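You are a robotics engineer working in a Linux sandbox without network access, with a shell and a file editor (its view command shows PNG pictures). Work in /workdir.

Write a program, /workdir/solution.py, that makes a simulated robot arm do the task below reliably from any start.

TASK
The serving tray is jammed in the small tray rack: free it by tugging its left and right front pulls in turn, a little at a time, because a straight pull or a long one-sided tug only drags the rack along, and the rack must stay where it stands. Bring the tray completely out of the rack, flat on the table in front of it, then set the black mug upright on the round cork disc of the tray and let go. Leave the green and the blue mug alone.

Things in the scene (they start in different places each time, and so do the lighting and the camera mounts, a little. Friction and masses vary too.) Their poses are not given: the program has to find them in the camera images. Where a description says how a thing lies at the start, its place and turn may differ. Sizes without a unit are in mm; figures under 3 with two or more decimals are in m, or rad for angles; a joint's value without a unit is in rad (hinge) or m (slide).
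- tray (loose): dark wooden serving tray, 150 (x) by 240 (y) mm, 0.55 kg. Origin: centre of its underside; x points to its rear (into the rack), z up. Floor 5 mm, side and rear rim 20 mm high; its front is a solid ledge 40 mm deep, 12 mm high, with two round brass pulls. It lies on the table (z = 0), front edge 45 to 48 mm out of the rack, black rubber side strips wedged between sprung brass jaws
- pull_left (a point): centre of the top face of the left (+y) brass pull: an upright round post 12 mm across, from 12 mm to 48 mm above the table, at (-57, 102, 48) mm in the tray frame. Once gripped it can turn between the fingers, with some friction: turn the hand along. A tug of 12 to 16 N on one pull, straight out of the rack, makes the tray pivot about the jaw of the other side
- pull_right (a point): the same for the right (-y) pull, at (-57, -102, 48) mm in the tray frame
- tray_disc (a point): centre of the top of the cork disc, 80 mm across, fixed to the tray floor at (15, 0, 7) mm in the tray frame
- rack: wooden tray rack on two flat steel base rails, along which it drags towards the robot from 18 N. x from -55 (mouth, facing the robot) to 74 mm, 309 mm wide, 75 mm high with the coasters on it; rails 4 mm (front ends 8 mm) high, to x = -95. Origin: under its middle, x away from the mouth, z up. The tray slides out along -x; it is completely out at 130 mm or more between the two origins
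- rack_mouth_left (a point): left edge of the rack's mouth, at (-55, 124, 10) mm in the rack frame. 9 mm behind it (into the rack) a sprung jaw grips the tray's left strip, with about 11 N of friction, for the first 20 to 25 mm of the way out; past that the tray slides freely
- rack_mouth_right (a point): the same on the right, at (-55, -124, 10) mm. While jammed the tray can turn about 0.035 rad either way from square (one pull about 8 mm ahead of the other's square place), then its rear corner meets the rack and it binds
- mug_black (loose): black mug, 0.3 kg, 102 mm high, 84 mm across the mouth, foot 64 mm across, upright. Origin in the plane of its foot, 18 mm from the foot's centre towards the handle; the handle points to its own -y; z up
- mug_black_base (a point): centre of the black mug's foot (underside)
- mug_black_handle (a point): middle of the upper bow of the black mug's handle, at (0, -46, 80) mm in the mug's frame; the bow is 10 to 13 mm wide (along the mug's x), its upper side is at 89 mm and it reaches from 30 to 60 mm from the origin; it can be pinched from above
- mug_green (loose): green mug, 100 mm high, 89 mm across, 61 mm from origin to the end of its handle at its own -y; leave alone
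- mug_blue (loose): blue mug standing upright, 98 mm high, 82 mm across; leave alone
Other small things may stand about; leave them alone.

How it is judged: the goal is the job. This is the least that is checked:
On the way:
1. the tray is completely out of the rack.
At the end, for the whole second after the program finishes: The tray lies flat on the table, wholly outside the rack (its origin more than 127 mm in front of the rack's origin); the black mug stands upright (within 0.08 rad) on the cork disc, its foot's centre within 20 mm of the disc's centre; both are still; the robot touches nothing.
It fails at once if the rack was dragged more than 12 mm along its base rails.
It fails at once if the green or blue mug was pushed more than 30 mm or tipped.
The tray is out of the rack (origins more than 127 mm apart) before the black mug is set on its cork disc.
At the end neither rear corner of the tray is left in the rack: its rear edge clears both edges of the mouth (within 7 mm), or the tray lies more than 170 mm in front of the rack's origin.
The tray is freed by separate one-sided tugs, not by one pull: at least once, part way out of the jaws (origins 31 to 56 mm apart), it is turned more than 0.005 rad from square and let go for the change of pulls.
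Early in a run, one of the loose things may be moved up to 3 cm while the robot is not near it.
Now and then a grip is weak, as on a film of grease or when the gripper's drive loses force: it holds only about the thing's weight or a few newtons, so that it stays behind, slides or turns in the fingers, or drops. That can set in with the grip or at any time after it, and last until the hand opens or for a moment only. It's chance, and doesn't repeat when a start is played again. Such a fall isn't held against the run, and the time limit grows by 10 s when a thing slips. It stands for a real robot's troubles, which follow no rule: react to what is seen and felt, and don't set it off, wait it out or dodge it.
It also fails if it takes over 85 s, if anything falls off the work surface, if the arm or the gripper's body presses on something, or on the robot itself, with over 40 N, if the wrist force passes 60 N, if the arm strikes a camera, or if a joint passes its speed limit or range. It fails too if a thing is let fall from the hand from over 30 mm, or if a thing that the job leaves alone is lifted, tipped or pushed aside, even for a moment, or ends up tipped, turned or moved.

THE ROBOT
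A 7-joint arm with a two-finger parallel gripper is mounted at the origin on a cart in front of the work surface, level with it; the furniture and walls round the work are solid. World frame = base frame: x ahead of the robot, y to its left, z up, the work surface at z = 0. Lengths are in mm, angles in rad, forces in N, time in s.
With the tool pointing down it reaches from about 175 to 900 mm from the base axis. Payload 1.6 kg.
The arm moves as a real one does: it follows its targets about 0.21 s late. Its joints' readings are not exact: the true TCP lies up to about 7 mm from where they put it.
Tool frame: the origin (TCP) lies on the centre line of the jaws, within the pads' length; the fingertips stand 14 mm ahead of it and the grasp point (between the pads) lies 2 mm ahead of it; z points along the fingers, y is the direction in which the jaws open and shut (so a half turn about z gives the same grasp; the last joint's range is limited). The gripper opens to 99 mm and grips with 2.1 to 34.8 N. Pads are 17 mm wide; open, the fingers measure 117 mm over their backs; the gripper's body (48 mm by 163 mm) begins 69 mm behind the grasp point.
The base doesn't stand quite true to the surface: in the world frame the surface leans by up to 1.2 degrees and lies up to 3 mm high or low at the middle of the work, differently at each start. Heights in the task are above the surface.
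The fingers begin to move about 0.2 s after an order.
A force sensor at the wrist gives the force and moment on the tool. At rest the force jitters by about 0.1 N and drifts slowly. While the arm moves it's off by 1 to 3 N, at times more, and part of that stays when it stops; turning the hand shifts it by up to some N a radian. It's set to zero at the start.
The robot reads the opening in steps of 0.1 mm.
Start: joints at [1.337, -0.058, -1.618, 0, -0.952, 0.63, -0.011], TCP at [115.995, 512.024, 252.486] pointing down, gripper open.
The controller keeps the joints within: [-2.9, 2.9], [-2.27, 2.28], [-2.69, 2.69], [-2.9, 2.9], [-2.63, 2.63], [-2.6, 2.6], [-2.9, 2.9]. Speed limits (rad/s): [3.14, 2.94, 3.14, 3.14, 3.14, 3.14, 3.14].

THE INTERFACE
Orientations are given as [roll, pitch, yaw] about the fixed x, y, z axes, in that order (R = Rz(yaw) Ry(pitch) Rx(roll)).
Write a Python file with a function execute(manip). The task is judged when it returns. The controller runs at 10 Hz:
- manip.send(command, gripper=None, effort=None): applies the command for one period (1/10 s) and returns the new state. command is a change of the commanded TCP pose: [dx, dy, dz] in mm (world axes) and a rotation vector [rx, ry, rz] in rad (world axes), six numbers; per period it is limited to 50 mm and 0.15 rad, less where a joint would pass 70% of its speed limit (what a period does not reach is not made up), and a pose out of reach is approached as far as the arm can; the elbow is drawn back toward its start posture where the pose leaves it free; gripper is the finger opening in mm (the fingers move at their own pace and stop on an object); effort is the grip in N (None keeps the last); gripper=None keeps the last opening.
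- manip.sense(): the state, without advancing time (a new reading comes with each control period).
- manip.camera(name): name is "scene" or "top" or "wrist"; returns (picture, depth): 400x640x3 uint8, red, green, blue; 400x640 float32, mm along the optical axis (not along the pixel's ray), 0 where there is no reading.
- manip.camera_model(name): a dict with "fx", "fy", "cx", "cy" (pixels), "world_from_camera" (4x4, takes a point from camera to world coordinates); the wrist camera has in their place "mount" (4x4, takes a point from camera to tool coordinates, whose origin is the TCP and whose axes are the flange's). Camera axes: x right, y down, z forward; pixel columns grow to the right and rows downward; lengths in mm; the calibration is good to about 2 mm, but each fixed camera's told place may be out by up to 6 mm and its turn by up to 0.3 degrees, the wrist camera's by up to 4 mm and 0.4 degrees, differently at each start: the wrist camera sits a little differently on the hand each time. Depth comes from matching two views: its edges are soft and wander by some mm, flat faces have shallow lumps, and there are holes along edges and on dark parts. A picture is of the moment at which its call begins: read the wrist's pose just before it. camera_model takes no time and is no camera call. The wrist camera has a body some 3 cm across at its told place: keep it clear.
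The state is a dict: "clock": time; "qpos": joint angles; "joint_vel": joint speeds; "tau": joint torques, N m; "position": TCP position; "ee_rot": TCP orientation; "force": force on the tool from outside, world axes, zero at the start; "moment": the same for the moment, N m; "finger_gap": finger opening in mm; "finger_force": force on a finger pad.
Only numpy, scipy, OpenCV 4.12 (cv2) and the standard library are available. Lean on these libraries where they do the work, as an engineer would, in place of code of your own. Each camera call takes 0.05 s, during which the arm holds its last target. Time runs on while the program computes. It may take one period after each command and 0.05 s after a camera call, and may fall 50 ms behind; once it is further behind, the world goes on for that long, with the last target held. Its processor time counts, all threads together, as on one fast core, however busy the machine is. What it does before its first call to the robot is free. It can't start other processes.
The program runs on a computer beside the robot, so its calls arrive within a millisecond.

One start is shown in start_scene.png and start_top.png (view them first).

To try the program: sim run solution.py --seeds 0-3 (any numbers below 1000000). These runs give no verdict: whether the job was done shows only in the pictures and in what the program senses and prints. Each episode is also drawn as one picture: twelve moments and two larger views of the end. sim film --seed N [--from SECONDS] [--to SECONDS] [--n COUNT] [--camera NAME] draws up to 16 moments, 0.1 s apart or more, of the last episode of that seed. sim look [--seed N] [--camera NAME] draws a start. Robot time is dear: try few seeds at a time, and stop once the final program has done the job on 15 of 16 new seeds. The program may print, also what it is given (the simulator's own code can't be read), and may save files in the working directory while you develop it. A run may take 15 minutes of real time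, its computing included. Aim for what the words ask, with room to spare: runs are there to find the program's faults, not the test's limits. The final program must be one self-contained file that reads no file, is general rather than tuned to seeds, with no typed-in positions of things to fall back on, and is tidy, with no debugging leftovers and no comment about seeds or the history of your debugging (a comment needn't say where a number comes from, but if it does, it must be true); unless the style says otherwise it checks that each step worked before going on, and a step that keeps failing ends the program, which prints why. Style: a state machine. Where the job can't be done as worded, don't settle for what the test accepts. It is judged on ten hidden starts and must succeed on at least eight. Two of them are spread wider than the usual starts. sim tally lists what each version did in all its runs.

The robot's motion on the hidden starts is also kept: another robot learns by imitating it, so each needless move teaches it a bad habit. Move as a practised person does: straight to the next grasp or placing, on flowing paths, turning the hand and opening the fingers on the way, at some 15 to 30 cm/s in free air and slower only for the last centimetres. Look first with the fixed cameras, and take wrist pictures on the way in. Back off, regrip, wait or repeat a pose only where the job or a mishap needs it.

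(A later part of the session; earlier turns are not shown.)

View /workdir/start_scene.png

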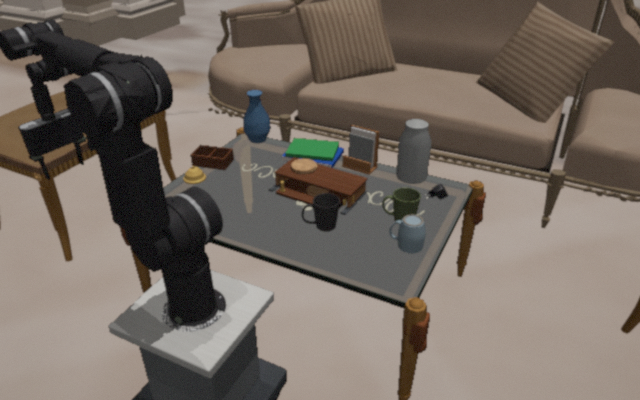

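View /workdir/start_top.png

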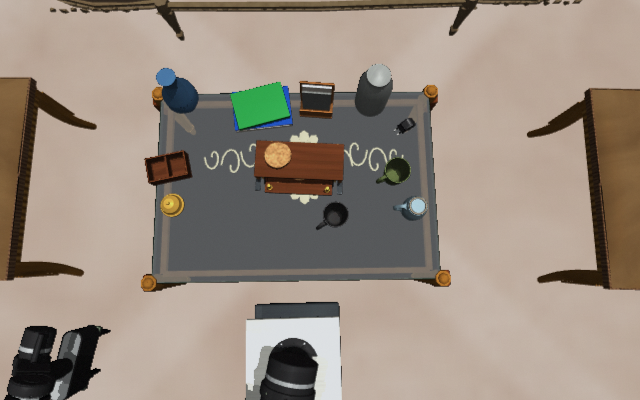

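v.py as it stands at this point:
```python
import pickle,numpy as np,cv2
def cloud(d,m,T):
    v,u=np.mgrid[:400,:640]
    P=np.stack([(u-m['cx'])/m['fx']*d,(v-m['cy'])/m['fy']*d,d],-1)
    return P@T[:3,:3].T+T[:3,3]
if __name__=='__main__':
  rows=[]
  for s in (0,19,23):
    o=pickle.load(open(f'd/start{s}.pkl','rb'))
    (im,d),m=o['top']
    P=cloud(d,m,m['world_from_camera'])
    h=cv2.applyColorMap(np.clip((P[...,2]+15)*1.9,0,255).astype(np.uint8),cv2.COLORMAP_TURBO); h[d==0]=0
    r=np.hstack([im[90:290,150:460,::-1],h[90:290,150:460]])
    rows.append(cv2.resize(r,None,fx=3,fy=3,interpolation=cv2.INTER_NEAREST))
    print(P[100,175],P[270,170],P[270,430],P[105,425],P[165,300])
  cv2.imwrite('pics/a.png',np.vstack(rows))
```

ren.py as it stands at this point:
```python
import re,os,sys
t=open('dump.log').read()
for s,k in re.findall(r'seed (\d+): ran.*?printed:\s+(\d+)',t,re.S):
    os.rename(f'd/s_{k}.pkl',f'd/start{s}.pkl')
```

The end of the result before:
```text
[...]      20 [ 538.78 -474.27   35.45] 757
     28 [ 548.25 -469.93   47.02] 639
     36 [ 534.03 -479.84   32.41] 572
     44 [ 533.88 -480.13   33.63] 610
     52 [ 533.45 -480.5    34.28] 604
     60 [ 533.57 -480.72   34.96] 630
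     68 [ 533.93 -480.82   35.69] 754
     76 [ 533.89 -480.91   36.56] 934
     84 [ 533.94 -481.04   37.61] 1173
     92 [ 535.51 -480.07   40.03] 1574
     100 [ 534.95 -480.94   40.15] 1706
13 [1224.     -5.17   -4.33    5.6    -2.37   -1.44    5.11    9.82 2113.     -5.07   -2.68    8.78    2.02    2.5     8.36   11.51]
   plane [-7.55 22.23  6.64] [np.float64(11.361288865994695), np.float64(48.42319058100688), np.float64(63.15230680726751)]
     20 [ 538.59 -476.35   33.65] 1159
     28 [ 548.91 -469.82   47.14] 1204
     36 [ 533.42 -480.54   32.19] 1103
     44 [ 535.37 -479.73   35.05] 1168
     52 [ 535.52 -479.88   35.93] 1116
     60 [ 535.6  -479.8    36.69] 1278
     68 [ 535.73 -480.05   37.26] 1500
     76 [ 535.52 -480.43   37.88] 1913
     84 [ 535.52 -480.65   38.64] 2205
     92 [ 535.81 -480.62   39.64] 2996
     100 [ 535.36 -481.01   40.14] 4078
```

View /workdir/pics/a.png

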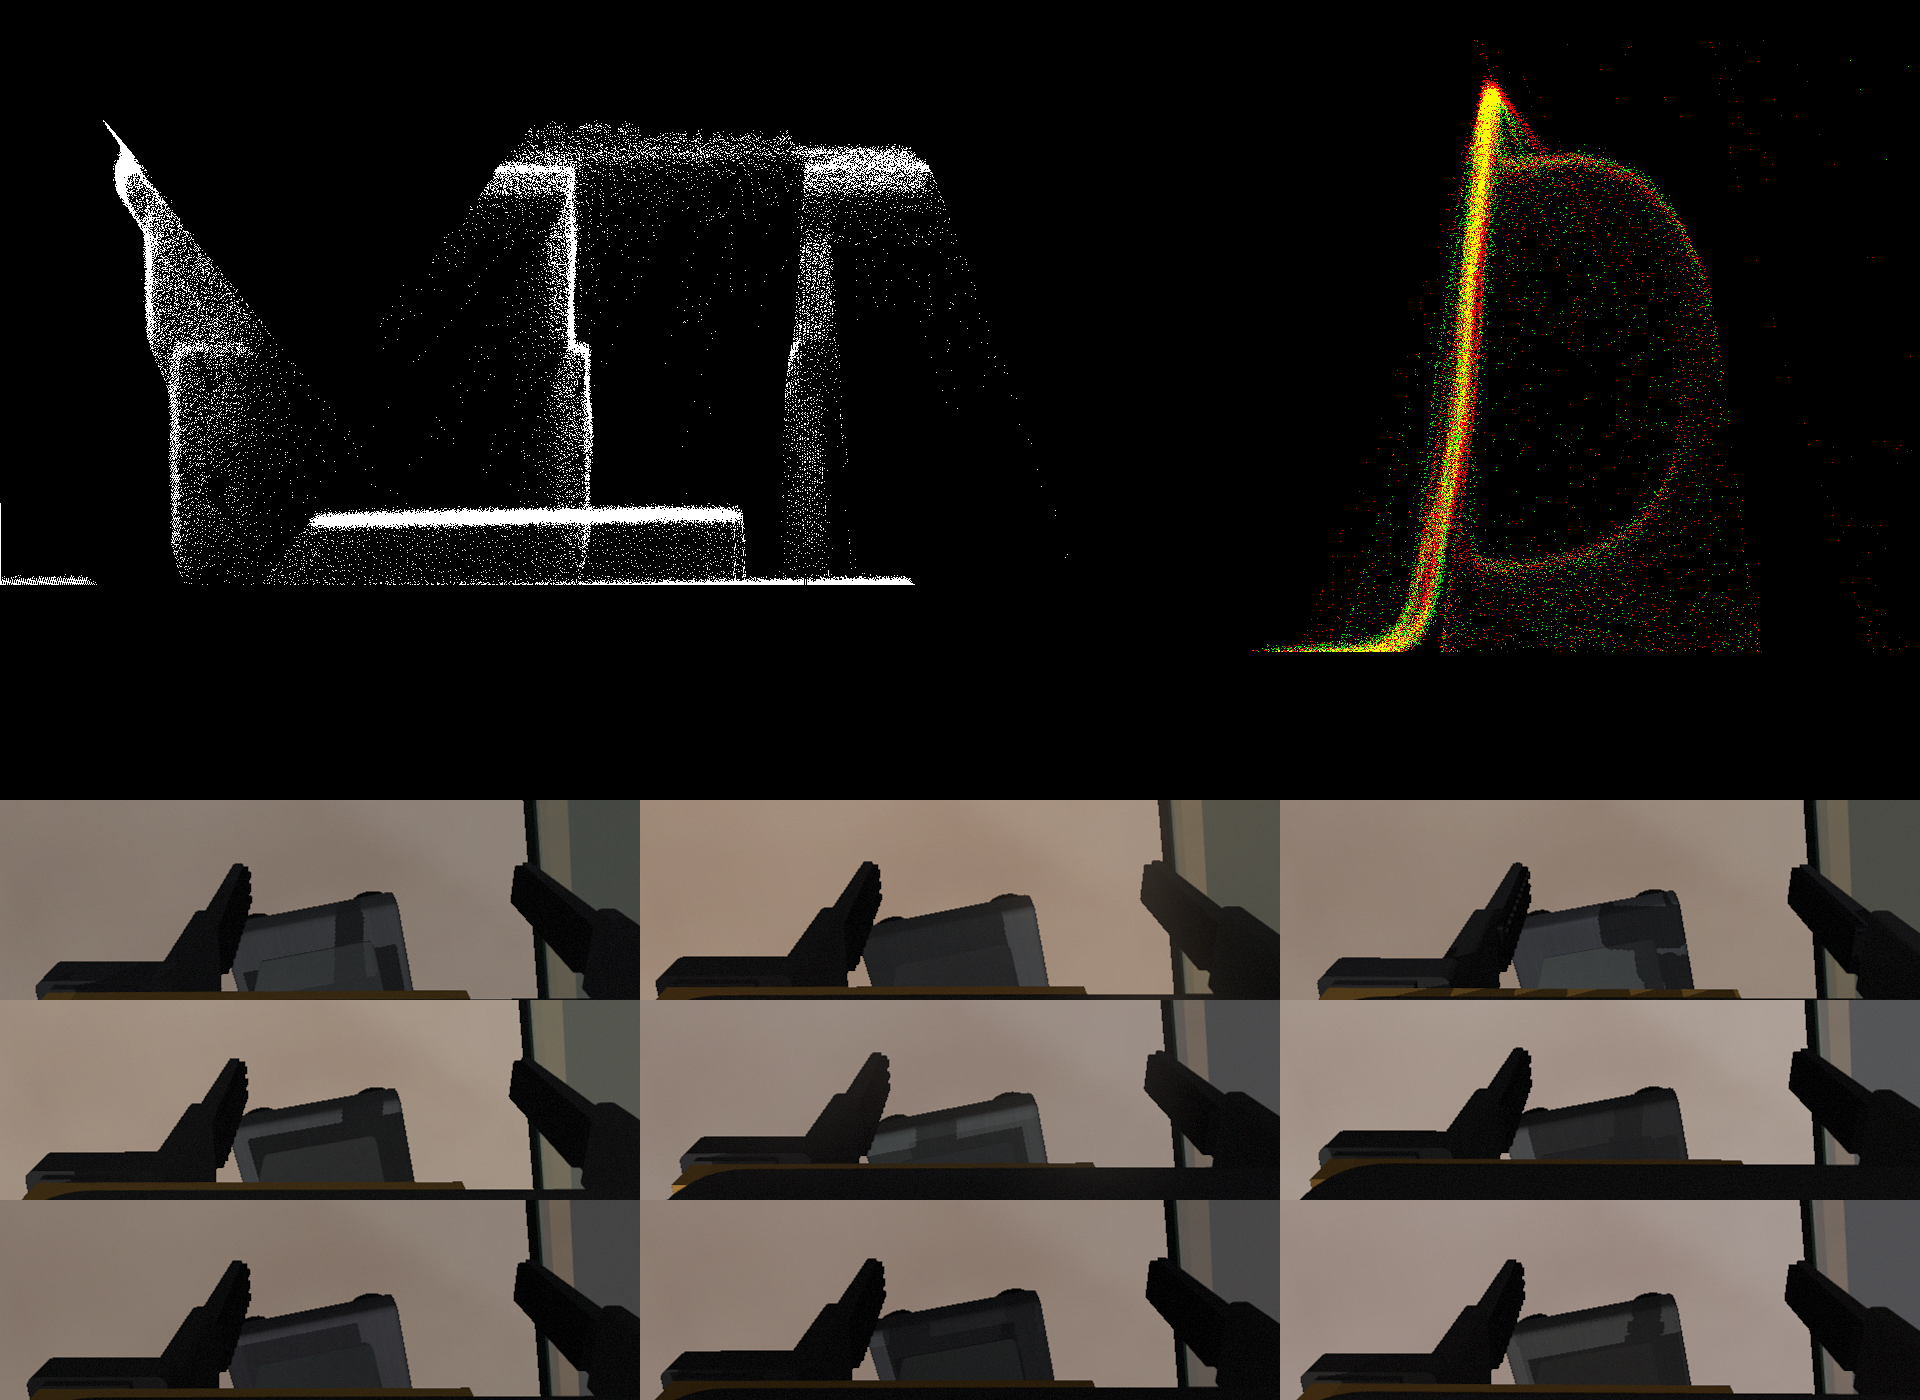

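```bash
cd /workdir; sim look --camera top; for s in $(seq 24 71); do sim look --seed $s --camera top; done > look.log; tail -2 look.log; python3 - <<'E'
import re,cv2,numpy as np
f=re.findall(r'/workdir/\S+png',open('look.log').read()); ims=[]
for i,p in enumerate(f):
    im=cv2.imread(p)[110:290,190:470].copy(); cv2.putText(im,str(24+i),(5,170),0,.7,(0,0,255),2); ims.append(im)
cv2.imwrite('pics/a.png',np.vstack([np.hstack(ims[i:i+6]) for i in range(0,48,6)]))
E
```

View /workdir/pics/a.png

```text
picture: /workdir/pics/look_1.png
picture: /workdir/pics/look_48.png
picture: /workdir/pics/look_49.png
```

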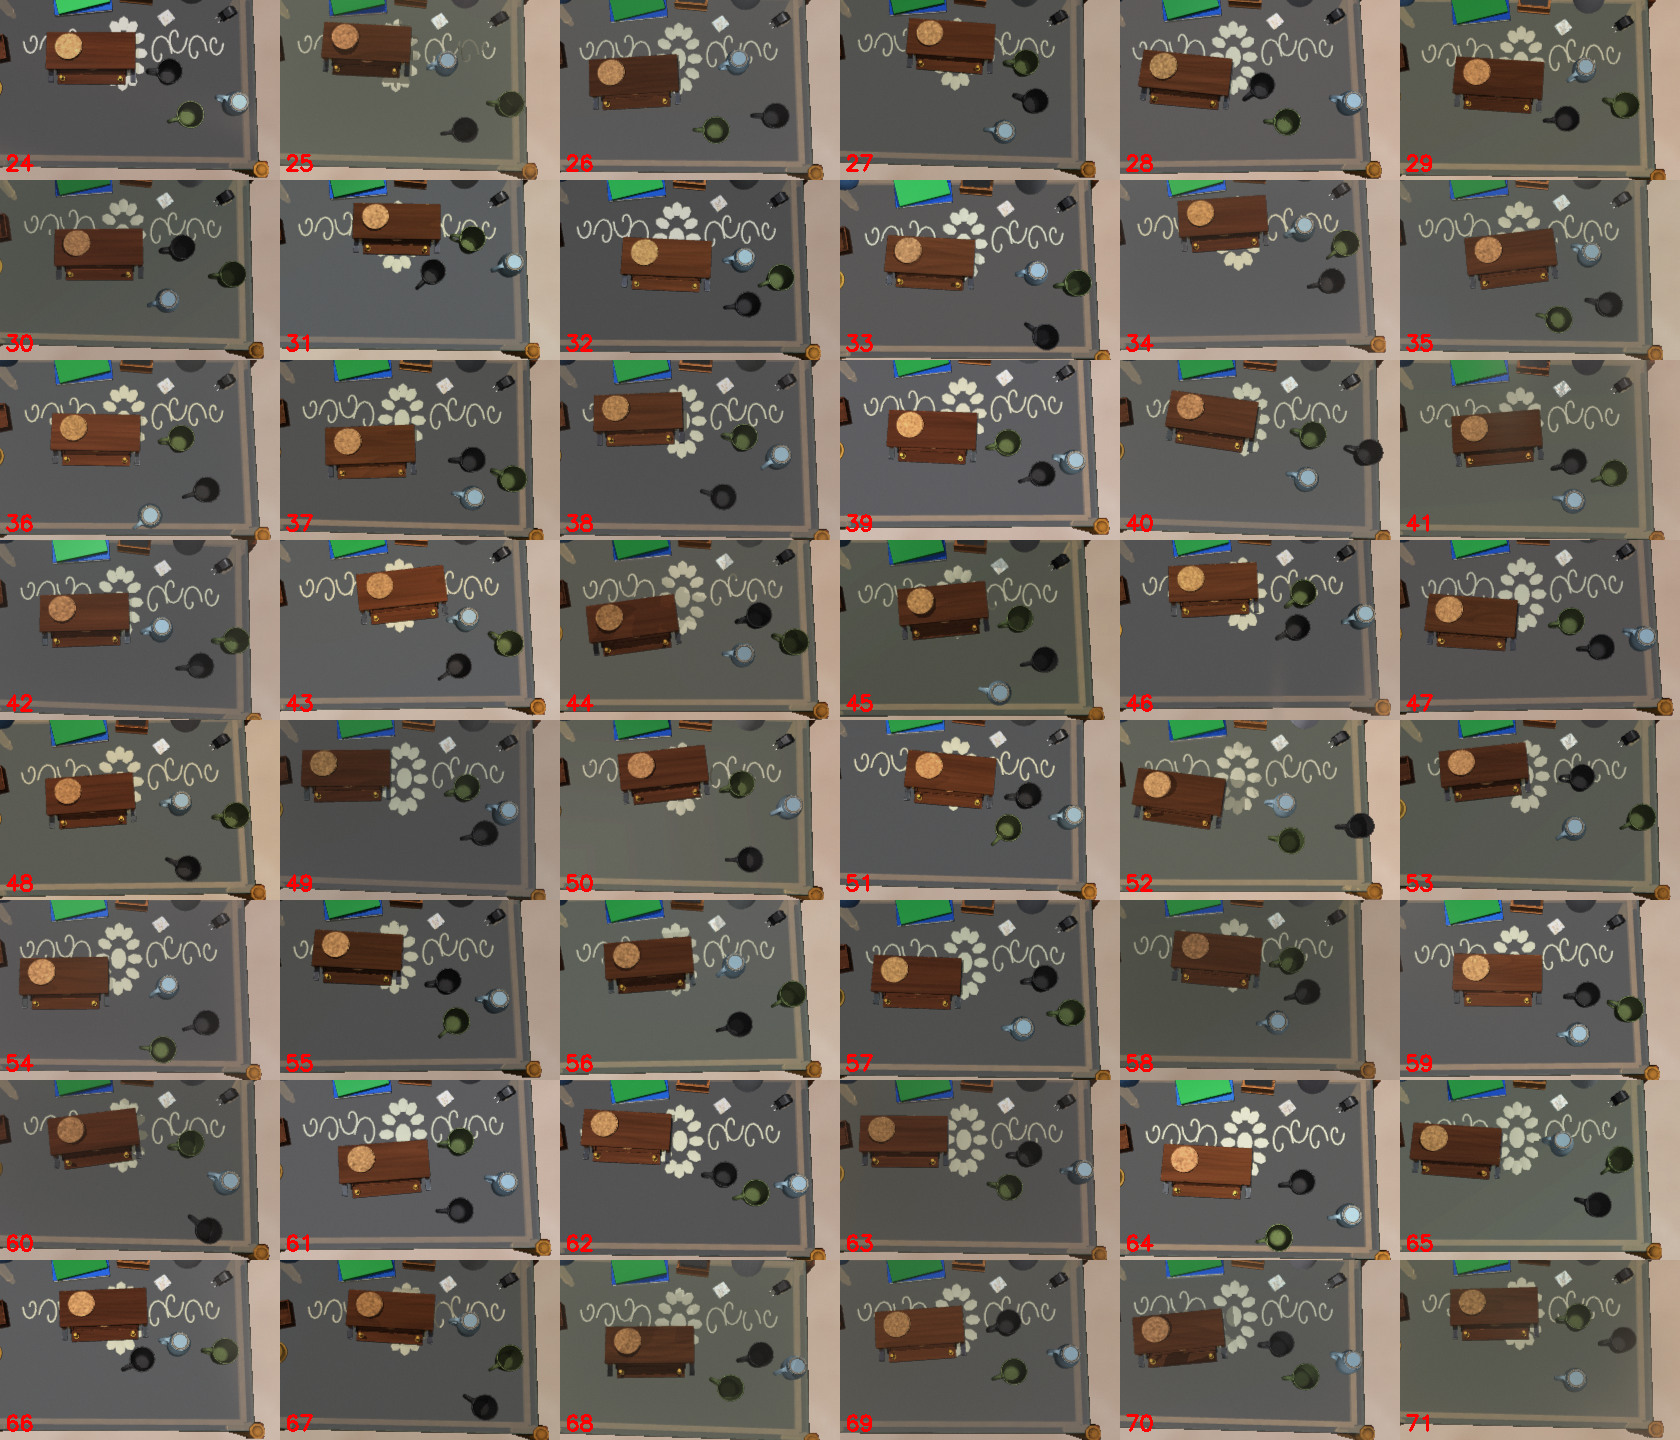

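```bash
cd /workdir; cat > p1.py <<'E'
"""Work the jammed tray out of its rack, then stand the black mug on the tray's cork disc.

Lengths are in mm, angles in rad, forces in N. A "height" is measured from the table top.
The job is the state machine `Job` at the end of the file.
"""
from dataclasses import dataclass

import cv2
import numpy as np
from scipy.optimize import least_squares
from scipy.spatial import cKDTree
from scipy.spatial.transform import Rotation

LEFT, RIGHT = 1, -1

# The things, each in its own frame.
RACK_MOUTH, RACK_REAR, RACK_WIDTH, RACK_TOP = -55.0, 74.0, 309.0, 60.0
JAW_X, JAW_Y = -46.0, 124.0
TRAY_X, TRAY_Y, LEDGE_TOP = 75.0, 120.0, 12.0
PULL_X, PULL_Y, PULL_TOP = -57.0, 102.0, 48.0
DISC_X, DISC_TOP = 15.0, 7.0
JAMMED_OUT = 26.5                   # between the origins of rack and tray at the start
MUG_TOP, MUG_RADIUS, HANDLE_REACH = 102.0, 42.0, 78.0

# The robot.
PERIOD = 0.1
FULL_OPENING, FULL_GRIP = 99.0, 34.8
FINGER_FACE = -7.1                  # tool x of the finger faces that the wrist camera sees


class Failure(Exception):
    """The job can't go on; the message says why."""


# ---------------------------------------------------------------- geometry

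def unit(angle):
    return np.array([np.cos(angle), np.sin(angle)])


def wrap(angle):
    return (angle + np.pi) % (2 * np.pi) - np.pi


def turn(points, angle):
    c, s = np.cos(angle), np.sin(angle)
    return np.asarray(points) @ np.array([[c, s], [-s, c]])


def distance(a, b):
    return np.linalg.norm(np.asarray(a) - b, axis=-1)


def ease(t):
    t = np.clip(t, 0, 1)
    return t * t * (3 - 2 * t)


@dataclass
class Frame:
    """A place and a turn on the table."""
    xy: np.ndarray
    yaw: float

    def world(self, points):
        return self.xy + turn(points, self.yaw)

    def local(self, points):
        return turn(points - self.xy, -self.yaw)


@dataclass
class Mug(Frame):
    """The black mug: xy is its axis, yaw the way its handle points, foot its foot's height."""
    foot: float = 0.0


def trimmed_fit(a, b, start, limits):
    """Solve a @ x = b from the rows that agree within ever tighter limits: (x, rows used)."""
    x, count = np.asarray(start, float), 0
    for limit in limits:
        keep = np.abs(a @ x - b) < limit
        count = int(keep.sum())
        if count <= len(x):
            break
        x = np.linalg.lstsq(a[keep], b[keep], rcond=None)[0]
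    return x, count


def thin_out(points, cell):
    """One point for each occupied cell."""
    cells = np.floor(points / cell).astype(np.int64)
    keys = cells @ 4096 ** np.arange(points.shape[1])
    return points[np.unique(keys, return_index=True)[1]]


# ---------------------------------------------------------------- perception

def unproject(depth, model, pose):
    rows, cols = depth.shape
    u = (np.arange(cols, dtype=np.float32) - np.float32(model["cx"])) / np.float32(model["fx"])
    v = (np.arange(rows, dtype=np.float32) - np.float32(model["cy"])) / np.float32(model["fy"])
    return cv2.transform(cv2.merge([u * depth, v[:, None] * depth, depth]), pose[:3])


class View:
    """A picture with each pixel's place in the world and its height over the table."""

    def __init__(self, picture, depth, model, pose, table):
        self.rgb = picture.astype(np.float32)
        self.valid = depth > 0
        points = unproject(depth, model, pose)
        self.xy = points[..., :2]
        sample = points[::6, ::6][self.valid[::6, ::6]].astype(float)
        plane, count = trimmed_fit(np.c_[sample[:, :2], np.ones(len(sample))], sample[:, 2],
                                   self._table_level(sample, table), (20, 10, 5, 3)
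                                   if table is None else (4, 3, 1.5))
        self.table = plane if count > 150 or table is None else table
        a, b, c = self.table
        self.height = cv2.transform(points, np.array([[-a, -b, 1, -c]]))
        self.height[~self.valid] = np.nan

    def _table_level(self, sample, table):
        """The earlier table plane, raised or lowered onto what is not wood in this picture."""
        if table is None:
            return np.zeros(3)
        red, green, _ = self.rgb[::6, ::6][self.valid[::6, ::6]].T
        off = sample[:, 2] - sample[:, :2] @ table[:2] - table[2]
        off = off[(np.abs(off) < 20) & (red < 1.25 * green)]
        return table + [0, 0, np.median(off) if len(off) else 0]

    def between(self, low, high):
        return (self.height > low) & (self.height < high)

    def wood(self):
        return self.rgb[..., 0] > 1.25 * self.rgb[..., 1]

    def brass(self):
        red, green, blue = cv2.split(self.rgb)
        return (green > 0.68 * red) & (red > 0.98 * green) & (green > 1.15 * blue)

    def black(self):
        """Pixels of no colour that are darker than the table."""
        flat = np.abs(self.height[::6, ::6]) < 4
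        level = np.median(self.rgb[::6, ::6, 1][flat]) if flat.any() else 100
        red, green, blue = cv2.split(cv2.blur(self.rgb, (3, 3)))
        slack = 3 + 0.12 * green
        return ((green < 0.8 * level) & (np.abs(green - blue) < slack)
                & (green - red < slack) & (red - green < 2 * slack))


def mount_correction(depth, model, gap):
    """The shift of the wrist camera that puts the fingers it sees where they really are."""
    points = unproject(depth, model, np.asarray(model["mount"]))
    near = (depth > 0) & (np.abs(points[..., 2]) < 25) & (np.abs(points[..., 0]) < 25)
    pads = points[cv2.erode(near.astype(np.uint8), np.ones((3, 3))) > 0]
    pads = pads[(pads[:, 2] > -15) & (pads[:, 2] < 5)]
    shift = np.zeros(3)
    for sign in (1, -1):
        pad = pads[sign * pads[:, 1] > 0]
        if len(pad) < 100:
            return np.zeros(3)
        shift[0] += (FINGER_FACE - np.percentile(pad[:, 0], 10)) / 2
        shift[1] += sign * (gap / 2 - np.percentile(sign * pad[:, 1], 30)) / 2
    return np.clip(shift, -5, 5)


def find_rack(view):
    """The rack, from the outline of its top in the top camera, or None."""
    mask = view.between(42, 88).astype(np.uint8)
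    mask = cv2.morphologyEx(mask, cv2.MORPH_CLOSE, np.ones((3, 3)))
    mask = cv2.morphologyEx(mask, cv2.MORPH_OPEN, np.ones((5, 5)))
    wood = (view.wood() & (mask > 0)).astype(np.uint8)
    count, labels, stats, _ = cv2.connectedComponentsWithStats(
        cv2.morphologyEx(wood, cv2.MORPH_CLOSE, np.ones((5, 5))))
    level = view.between(45, 88)
    best, best_misfit = None, 60.0
    for label in range(1, count):
        if stats[label, cv2.CC_STAT_AREA] < 500:
            continue
        centre, (depth, width), angle = cv2.minAreaRect(view.xy[(labels == label) & level])
        if depth > width:
            depth, width, angle = width, depth, angle + 90
        misfit = abs(depth - (RACK_REAR - RACK_MOUTH)) + abs(width - RACK_WIDTH)
        if misfit < best_misfit:
            yaw = np.radians(angle)
            yaw = wrap(yaw if unit(yaw) @ centre > 0 else yaw + np.pi)
            best = Frame(centre - unit(yaw) * (RACK_REAR + RACK_MOUTH) / 2, yaw)
            best_misfit = misfit
    return best


def fit_front_edge(view, guess, edge_x, half_width, top, reach):
    """`guess`, moved and turned so that its line x = edge_x lies on a wooden top's edge."""
    points = guess.local(view.xy[view.between(top - 4, top + 4) & view.wood()])
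    points = points[(np.abs(points[:, 1]) < half_width) & (np.abs(points[:, 0] - edge_x) < reach)]
    strips = np.floor((points[:, 1] + half_width) / 3).astype(int)
    front = np.full(int(2 * half_width / 3) + 1, np.inf)
    np.minimum.at(front, strips, points[:, 0])
    seen = np.flatnonzero(np.bincount(strips, minlength=len(front)) > 15)
    if len(seen) < 20:
        return None
    across = (seen + 0.5) * 3 - half_width
    half = len(seen) // 2
    slope = np.median((front[seen[-half:]] - front[seen[:half]]) / (across[-half:] - across[:half]))
    (slope, x), count = trimmed_fit(np.c_[across, np.ones(len(seen))], front[seen],
                                    (slope, np.median(front[seen] - slope * across)), (4, 2, 1.2))
    if count < 20:
        return None
    yaw = guess.yaw - np.arctan(slope)
    return Frame(guess.world([x, 0]) - unit(yaw) * edge_x, yaw)


def find_pull(view, guess, reach):
    """The centre of the top of the brass pull near `guess`, or None unless it is seen whole."""
    points = view.xy[view.between(PULL_TOP - 3, PULL_TOP + 4) & view.brass()]
    points = points[distance(points, guess) < reach]
    if len(points) < 30:
        return None
    points = points[distance(points, np.median(points, axis=0)) < 8.5]
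    if len(points) < 30 or np.linalg.eigvalsh(np.cov(points.T))[0] < 2.2 ** 2:
        return None
    return points.mean(axis=0).astype(float)


def spot_mug(view, guess=None, reach=90.0, foot=0.0):
    """Roughly where the best ring of black points at the mug's height is, or None."""
    cell = 4.0
    points = view.xy[view.between(foot + 45, foot + MUG_TOP + 10) & view.black()]
    points = points[distance(points, 0) < 950]
    points = points[points[:, 0] > 200 if guess is None else distance(points, guess) < reach + 45]
    if len(points) < 30:
        return None
    corner = points.min(axis=0) - 60
    cells = ((points - corner) / cell).astype(int)
    grid = np.zeros(cells.max(axis=0) + 16, np.float32)
    grid[tuple(cells.T)] = 1
    radius = np.hypot(*np.mgrid[-15:16, -15:16]) * cell
    ring = ((radius > 28) & (radius < 46)) - 1.5 * (radius < 22) - 1.0 * ((radius > 52) & (radius < 60))
    score = cv2.filter2D(grid, -1, ring, borderType=cv2.BORDER_CONSTANT)
    if score.max() < 25:
        return None
    return corner + (np.array(np.unravel_index(score.argmax(), score.shape)) + 0.5) * cell


def find_mug(view, guess=None, reach=90.0, foot=0.0):
    """The black mug standing with its foot at about that height, or None."""
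    centre = spot_mug(view, guess, reach, foot)
    if centre is None:
        return None
    mask = view.between(foot + 25, foot + MUG_TOP + 10) & view.black()
    points = np.c_[view.xy[mask], view.height[mask] - foot]
    points = thin_out(points[distance(points[:, :2], centre) < HANDLE_REACH + 12], 2.5)
    wall = points[(points[:, 2] > 50) & (distance(points[:, :2], centre) < 50)]
    taper = 0.11 * (MUG_TOP - wall[:, 2])
    fit = least_squares(lambda p: distance(wall[:, :2], p[:2]) + taper - p[2],
                        [*centre, MUG_RADIUS], loss="cauchy", max_nfev=15).x
    if abs(fit[2] - MUG_RADIUS) > 7:
        return None
    spokes = points[:, :2] - fit[:2]
    length = distance(spokes, 0)
    spokes = spokes[(length > 52) & (length < HANDLE_REACH + 4)]
    yaw = np.nan
    if len(spokes) >= 3:
        yaw = np.arctan2(*np.median(spokes, axis=0)[::-1])
    return Mug(fit[:2], yaw, foot)
E
cat > t1.py <<'E'
from p1 import *
import pickle,time
np.set_printoptions(precision=3,suppress=True,linewidth=200)
ims=[]
for s in list(range(1,24))+[0]:
    o=pickle.load(open(f'd/start{s}.pkl','rb')); (im,d),m=o['top']; t=time.process_time()
    v=View(im,d,m,m['world_from_camera'],None); r=find_rack(v); g=find_mug(v); print(s,v.table,r,g,round(time.process_time()-t,3))
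    T=np.linalg.inv(m['world_from_camera']); im=cv2.resize(im[...,::-1],None,fx=1.5,fy=1.5)
    def dot(xy,h):
        p=T@[*xy,h+v.table@[*xy,1],1]
        if np.isfinite(p).all(): cv2.circle(im,(int(1.5*(p[0]/p[2]*m['fx']+m['cx']+.5)),int(1.5*(p[1]/p[2]*m['fy']+m['cy']+.5))),2,(0,0,255),-1)
    if r: [dot(r.world([-83.5,y]),48) for y in(102,-102)]
    if g: dot(g.xy,102);dot(g.world([70,0]),80)
    ims.append(im[190:420,280:700])
cv2.imwrite('pics/a.png',np.vstack([np.hstack(ims[i:i+4]) for i in range(0,24,4)]))
out,log=pickle.load(open('d/ex1.pkl','rb'));tb=v.table
for i,(n,s,(im,d),m) in enumerate(out):
    if n!='wrist':continue
    T=np.eye(4);T[:3,:3]=Rotation.from_euler('xyz',s['ee_rot']).as_matrix();T[:3,3]=s['position'];T=T@m['mount']
    t=time.process_time();v=View(im,d,m,T,tb);tb=v.table
    R=fit_front_edge(v,r,-55,145,60,25);tr=fit_front_edge(v,Frame(r.world([-26.5,0]),r.yaw),-75,112,12,25);ps=[find_pull(v,r.world([-83.5,y]),35) for y in(102,-102)]
    print(i,R,tr,ps,[R.local(p) for p in ps if p is not None and R],round(time.process_time()-t,3));t=time.process_time()
    if i>10:print(find_mug(v,g.xy),time.process_time()-t)
E
python3 t1.py | sed 's/np.float64//g;s/array//g'
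```

View /workdir/pics/a.png

```text
1 [-0.017  0.003  2.51 ] Frame(xy=([658.148, 124.54 ]), yaw=(0.1314732222850803)) Mug(xy=([ 416.56 , -375.725]), yaw=(1.6153455310464429), foot=0.0) 0.027
2 [ 0.007  0.014 -5.748] Frame(xy=([584.178, -33.406]), yaw=(-0.11633939327178489)) Mug(xy=([ 659.423, -265.334]), yaw=(1.3548723778522755), foot=0.0) 0.022
3 [  0.02    0.001 -16.423] Frame(xy=([688.289,  42.706]), yaw=(0.04399832571817308)) Mug(xy=([ 389.015, -237.065]), yaw=(1.434285246524097), foot=0.0) 0.016
4 [-0.013 -0.003  4.356] Frame(xy=([689.36 ,  83.138]), yaw=(-0.0959514303886273)) Mug(xy=([ 579.478, -309.434]), yaw=(1.4680595576899944), foot=0.0) 0.022
5 [-0.002  0.014 -3.076] Frame(xy=([569.239, 111.529]), yaw=(-0.061543788578967806)) Mug(xy=([ 368.443, -282.772]), yaw=(-1.3296114598203386), foot=0.0) 0.018
6 [-0.011  0.001  6.71 ] Frame(xy=([692.836, -32.174]), yaw=(-0.023131817754265427)) Mug(xy=([ 530.935, -255.836]), yaw=(1.890487322055475), foot=0.0) 0.017
7 [ 0.015  0.014 -7.946] Frame(xy=([690.396, 119.132]), yaw=(-0.074593943710628)) Mug(xy=([ 351.022, -330.389]), yaw=(1.3725283382124545), foot=0.0) 0.017
8 [-0.007  0.     4.141] Frame(xy=([667.434, 150.211]), yaw=(0.08311932157121804)) Mug(xy=([ 448.874, -334.952]), yaw=(-0.42693067909211396), foot=0.0) 0.016
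9 [-0.01  -0.006 -2.217] Frame(xy=([725.31,  54.77]), yaw=(0.08684949479679416)) Mug(xy=([ 505.515, -380.273]), yaw=(-1.3085526210148528), foot=0.0) 0.018
10 [-0.014  0.013  8.811] Frame(xy=([648.904,   1.052]), yaw=(-0.11081399980014339)) Mug(xy=([ 416.754, -200.109]), yaw=(1.437410902199899), foot=0.0) 0.017
11 [ 0.004 -0.006 -5.496] Frame(xy=([596.472, 151.311]), yaw=(-0.13413490199180345)) Mug(xy=([ 438.042, -423.233]), yaw=(1.4076243969521298), foot=0.0) 0.018
12 [ 0.017 -0.005 -9.164] Frame(xy=([650.415,  61.263]), yaw=(-0.060021792015987785)) Mug(xy=([ 509.069, -175.053]), yaw=(1.697634032395355), foot=0.0) 0.016
13 [-0.007  0.005 -0.001] Frame(xy=([708.477,  11.602]), yaw=(-0.0733238821867701)) Mug(xy=([ 579.502, -350.725]), yaw=(2.1170787593721725), foot=0.0) 0.017
14 [ 0.008 -0.007 -4.224] Frame(xy=([574.568,  -9.462]), yaw=(0.10666596827715447)) Mug(xy=([ 364.872, -356.014]), yaw=(1.1411987911294263), foot=0.0) 0.024
15 [ 0.001  0.017 -1.041] Frame(xy=([651.467,  35.421]), yaw=(-0.1353314602695761)) Mug(xy=([ 390.52 , -349.659]), yaw=(1.6103890525579816), foot=0.0) 0.018
16 [-0.002 -0.011  1.172] Frame(xy=([651.703, 134.893]), yaw=(-0.04749747804156357)) Mug(xy=([ 485.988, -232.275]), yaw=(1.5057286557906118), foot=0.0) 0.022
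17 [ 0.005  0.015 -5.709] Frame(xy=([571.447,  81.388]), yaw=(-0.03411762356695114)) Mug(xy=([ 440.099, -444.147]), yaw=(1.5086807035875818), foot=0.0) 0.018
18 [  0.018   0.007 -13.029] Frame(xy=([589.045,  79.   ]), yaw=(-0.11179604045210922)) Mug(xy=([ 489.25 , -247.427]), yaw=(1.8090503467599772), foot=0.0) 0.016
19 [  0.013   0.01  -14.993] Frame(xy=([683.855,  19.747]), yaw=(-0.1277511717008295)) Mug(xy=([ 453.633, -358.542]), yaw=(1.7018372437518106), foot=0.0) 0.023
20 [ 0.011 -0.014  1.178] Frame(xy=([695.203,  61.454]), yaw=(0.009508242428017954)) Mug(xy=([ 582.593, -381.376]), yaw=(1.7379278900995567), foot=0.0) 0.021
21 [-0.012 -0.004 14.814] Frame(xy=([686.295, 160.506]), yaw=(-0.09103097395859727)) Mug(xy=([ 458.314, -363.116]), yaw=nan, foot=0.0) 0.022
22 [-0.005 -0.002 -7.015] Frame(xy=([656.689, 131.44 ]), yaw=(0.02915666836299957)) Mug(xy=([ 580.877, -370.768]), yaw=(1.488977570234226), foot=0.0) 0.024
23 [ 0.01  -0.008 -4.014] Frame(xy=([589.331, 108.615]), yaw=(-0.10922049736189265)) Mug(xy=([ 474.514, -459.825]), yaw=(-0.44181379795953496), foot=0.0) 0.02
0 [-0.     0.01   0.201] Frame(xy=([663.329, -31.25 ]), yaw=(-0.14546066031763694)) Mug(xy=([ 543.333, -457.755]), yaw=(1.142086415223964), foot=0.0) 0.019
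0 None Frame(xy=([626.625, -25.631]), yaw=(-0.14226684644172197)) [None, None] [] 0.018
1 Frame(xy=([651.019, -29.878]), yaw=(-0.15320658953550262)) Frame(xy=([626.617, -25.793]), yaw=(-0.14441071014946313)) [None, None] [] 0.009
2 Frame(xy=([651.138, -29.702]), yaw=(-0.1497350728701655)) Frame(xy=([626.191, -25.781]), yaw=(-0.1450817086902725)) [None, ([ 554.716, -126.306])] [([ -80.932, -109.907])] 0.011
3 Frame(xy=([650.391, -29.692]), yaw=(-0.15153038954566642)) Frame(xy=([625.623, -25.557]), yaw=(-0.14322808531036357)) [([584.51,  74.29]), None] [([-80.823,  92.846])] 0.009
4 Frame(xy=([650.268, -29.844]), yaw=(-0.15459021789356883)) Frame(xy=([625.749, -25.53 ]), yaw=(-0.14262816921346566)) [([584.094,  74.19 ]), None] [([-81.404,  92.605])] 0.009
7 Frame(xy=([651.061, -29.802]), yaw=(-0.15174490644725008)) Frame(xy=([626.33 , -25.569]), yaw=(-0.14201474192248104)) [([584.755,  73.226]), ([ 555.573, -127.002])] [([-81.118,  91.822]), ([ -79.698, -110.517])] 0.011
8 Frame(xy=([651.468, -29.805]), yaw=(-0.1507258276002754)) Frame(xy=([626.657, -25.406]), yaw=(-0.1392289820917878)) [None, None] [] 0.011
9 Frame(xy=([651.755, -29.869]), yaw=(-0.1511157467464191)) Frame(xy=([626.834, -25.763]), yaw=(-0.14360341753043995)) [None, ([ 556.353, -126.887])] [([ -79.71 , -110.274])] 0.011
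10 Frame(xy=([651.676, -29.756]), yaw=(-0.14928836597318332)) Frame(xy=([626.8  , -25.633]), yaw=(-0.1419528571025725)) [None, None] [] 0.009
11 Frame(xy=([655.323, -31.621]), yaw=(-0.1732375766302506)) Frame(xy=([628.538, -26.706]), yaw=(-0.1527439416193438)) [None, ([ 557.356, -125.66 ])] [([ -80.292, -109.518])] 0.008
Mug(xy=([ 533.859, -479.61 ]), yaw=(1.1937127214107557), foot=0.0) 0.015445293000000193
12 None None [None, None] [] 0.006
Mug(xy=([ 534.869, -480.532]), yaw=(1.2323384793691023), foot=0.0) 0.018760418999999917
13 None None [None, None] [] 0.006
Mug(xy=([ 535.704, -480.338]), yaw=(1.2433981559568326), foot=0.0) 0.019086988999999832
```

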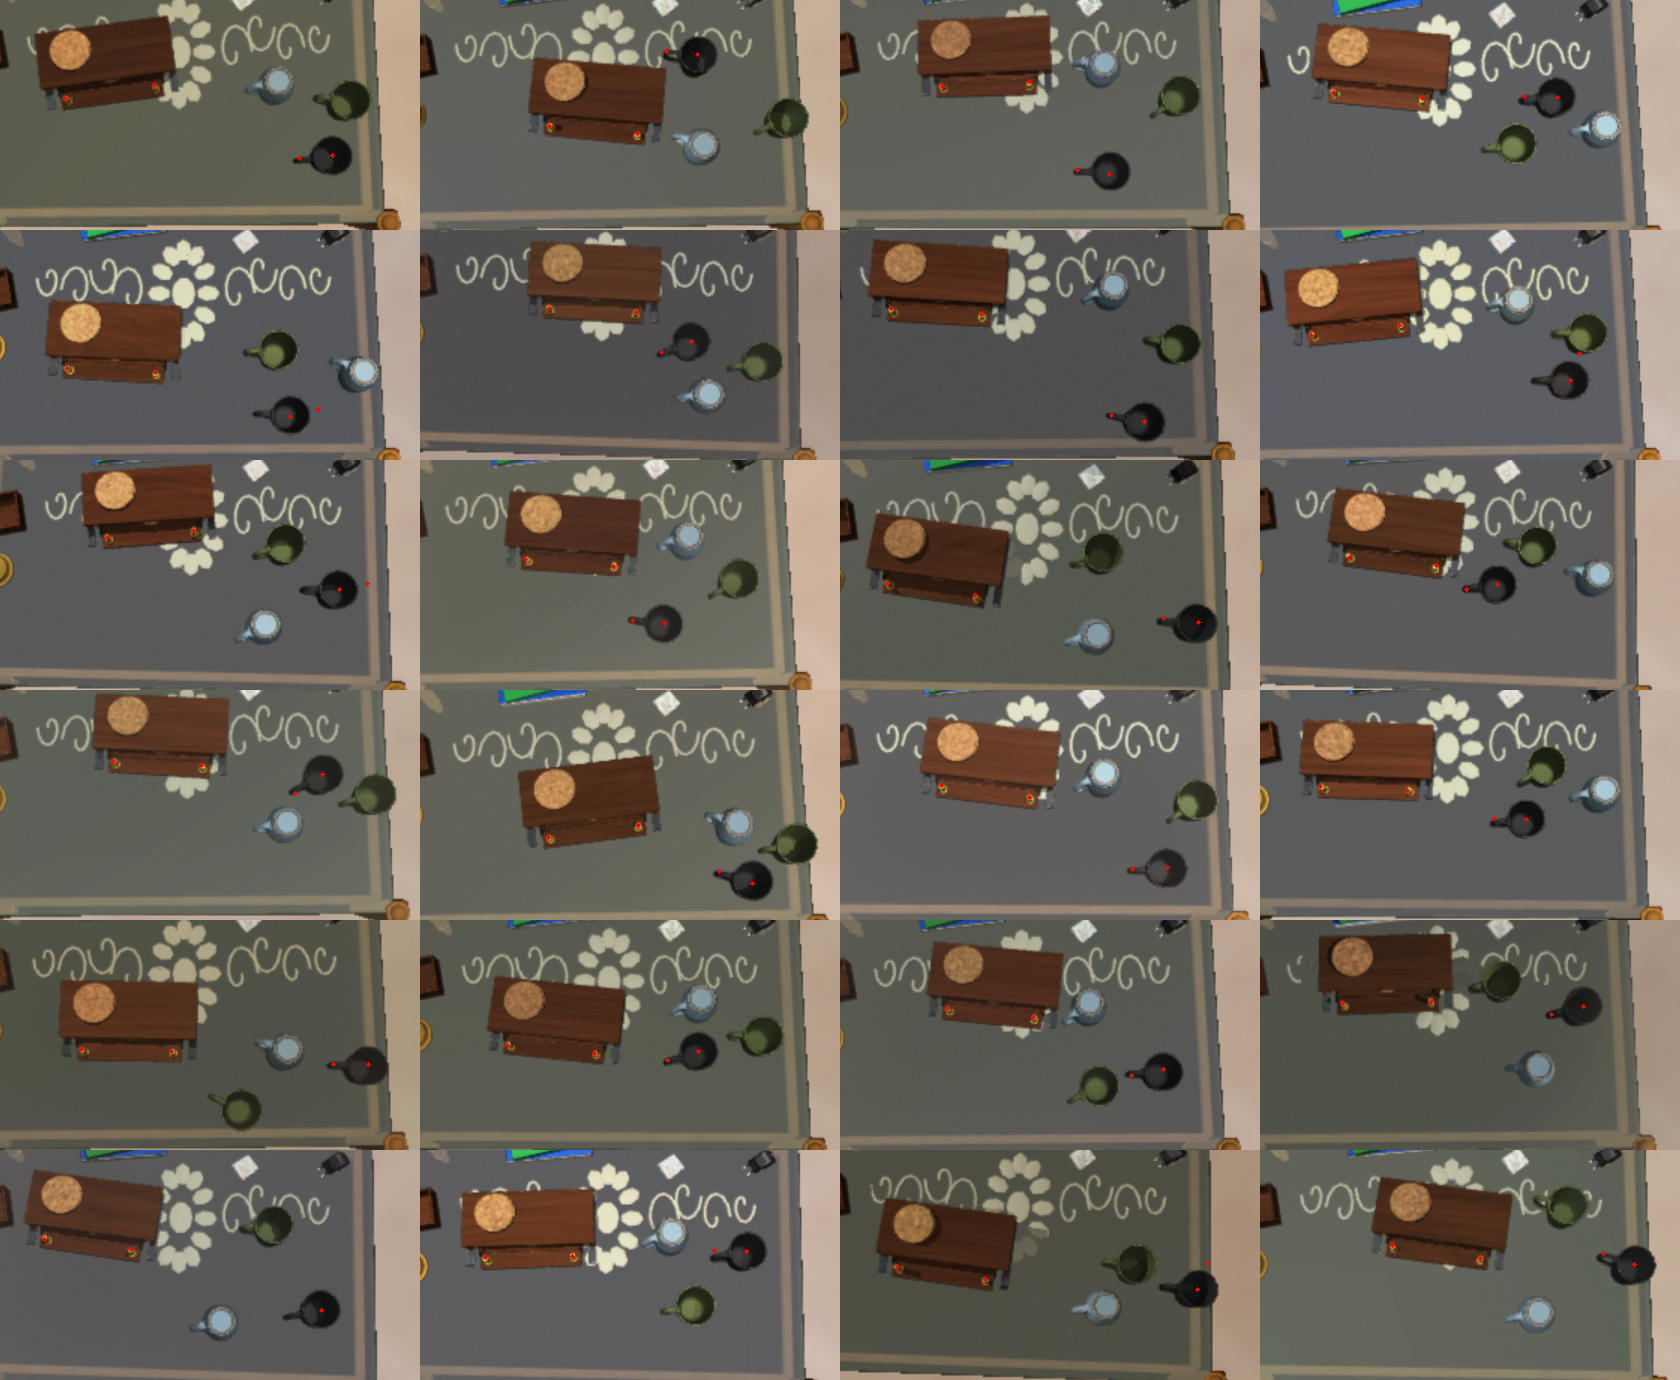

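```bash
cd /workdir; cat > t2.py <<'E'
from p1 import *
import pickle
np.set_printoptions(precision=2,suppress=True,linewidth=200)
out,log=pickle.load(open('d/ex1.pkl','rb'));tb=np.array([0,.01,.2]);A=[]
for i,(n,s,(im,d),m) in enumerate(out):
    if n!='wrist':continue
    T=np.eye(4);T[:3,:3]=Rotation.from_euler('xyz',s['ee_rot']).as_matrix();T[:3,3]=s['position'];T=T@m['mount']
    v=View(im,d,m,T,tb);tb=v.table
    for g in([584,74],[555,-127]):
        k=v.between(45,52)&(distance(v.xy,g)<12)
        if k.sum()>5:
            print(i,k.sum(),(k&v.brass()).sum(),np.median(im[k],0),np.sqrt(np.linalg.eigvalsh(np.cov(v.xy[k].T))),v.xy[k].mean(0))
            r,c=np.argwhere(k).mean(0).astype(int); j=im.copy(); j[k,1]=0
            A.append(np.vstack([cv2.resize(cv2.getRectSubPix(x,(50,50),(float(c),float(r))),None,fx=3,fy=3,interpolation=0) for x in(im,j)]))
cv2.imwrite('pics/a.png',np.hstack(A)[...,::-1])
E
python3 t2.py
```

View /workdir/pics/a.png

```text
0 126 126 [216. 177. 100.] [1.28 2.7 ] [581.04  72.98]
1 190 190 [238. 206. 117.] [2.03 2.7 ] [583.2   74.18]
2 154 154 [253. 238. 144.] [2.12 2.27] [583.42  73.64]
2 244 244 [142. 117.  68.] [2.45 3.03] [ 554.72 -126.31]
3 318 318 [138. 114.  66.] [2.23 2.87] [584.51  74.29]
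4 423 423 [142. 118.  68.] [2.45 2.64] [584.09  74.19]
7 484 484 [254. 245. 155.] [2.52 2.91] [584.76  73.23]
7 513 513 [166. 138.  81.] [2.55 2.98] [ 555.56 -127.05]
8 192 190 [178.  148.   87.5] [1.54 3.52] [ 558.62 -127.3 ]
9 452 452 [173. 143.  84.] [2.55 2.72] [ 556.35 -126.89]
10 168 168 [247.  223.  129.5] [2.2  2.98] [585.13  74.84]
10 106 106 [142. 117.  68.] [2.04 2.14] [ 555.97 -126.37]
11 153 153 [230. 194. 110.] [2.33 2.69] [ 557.36 -125.66]
```

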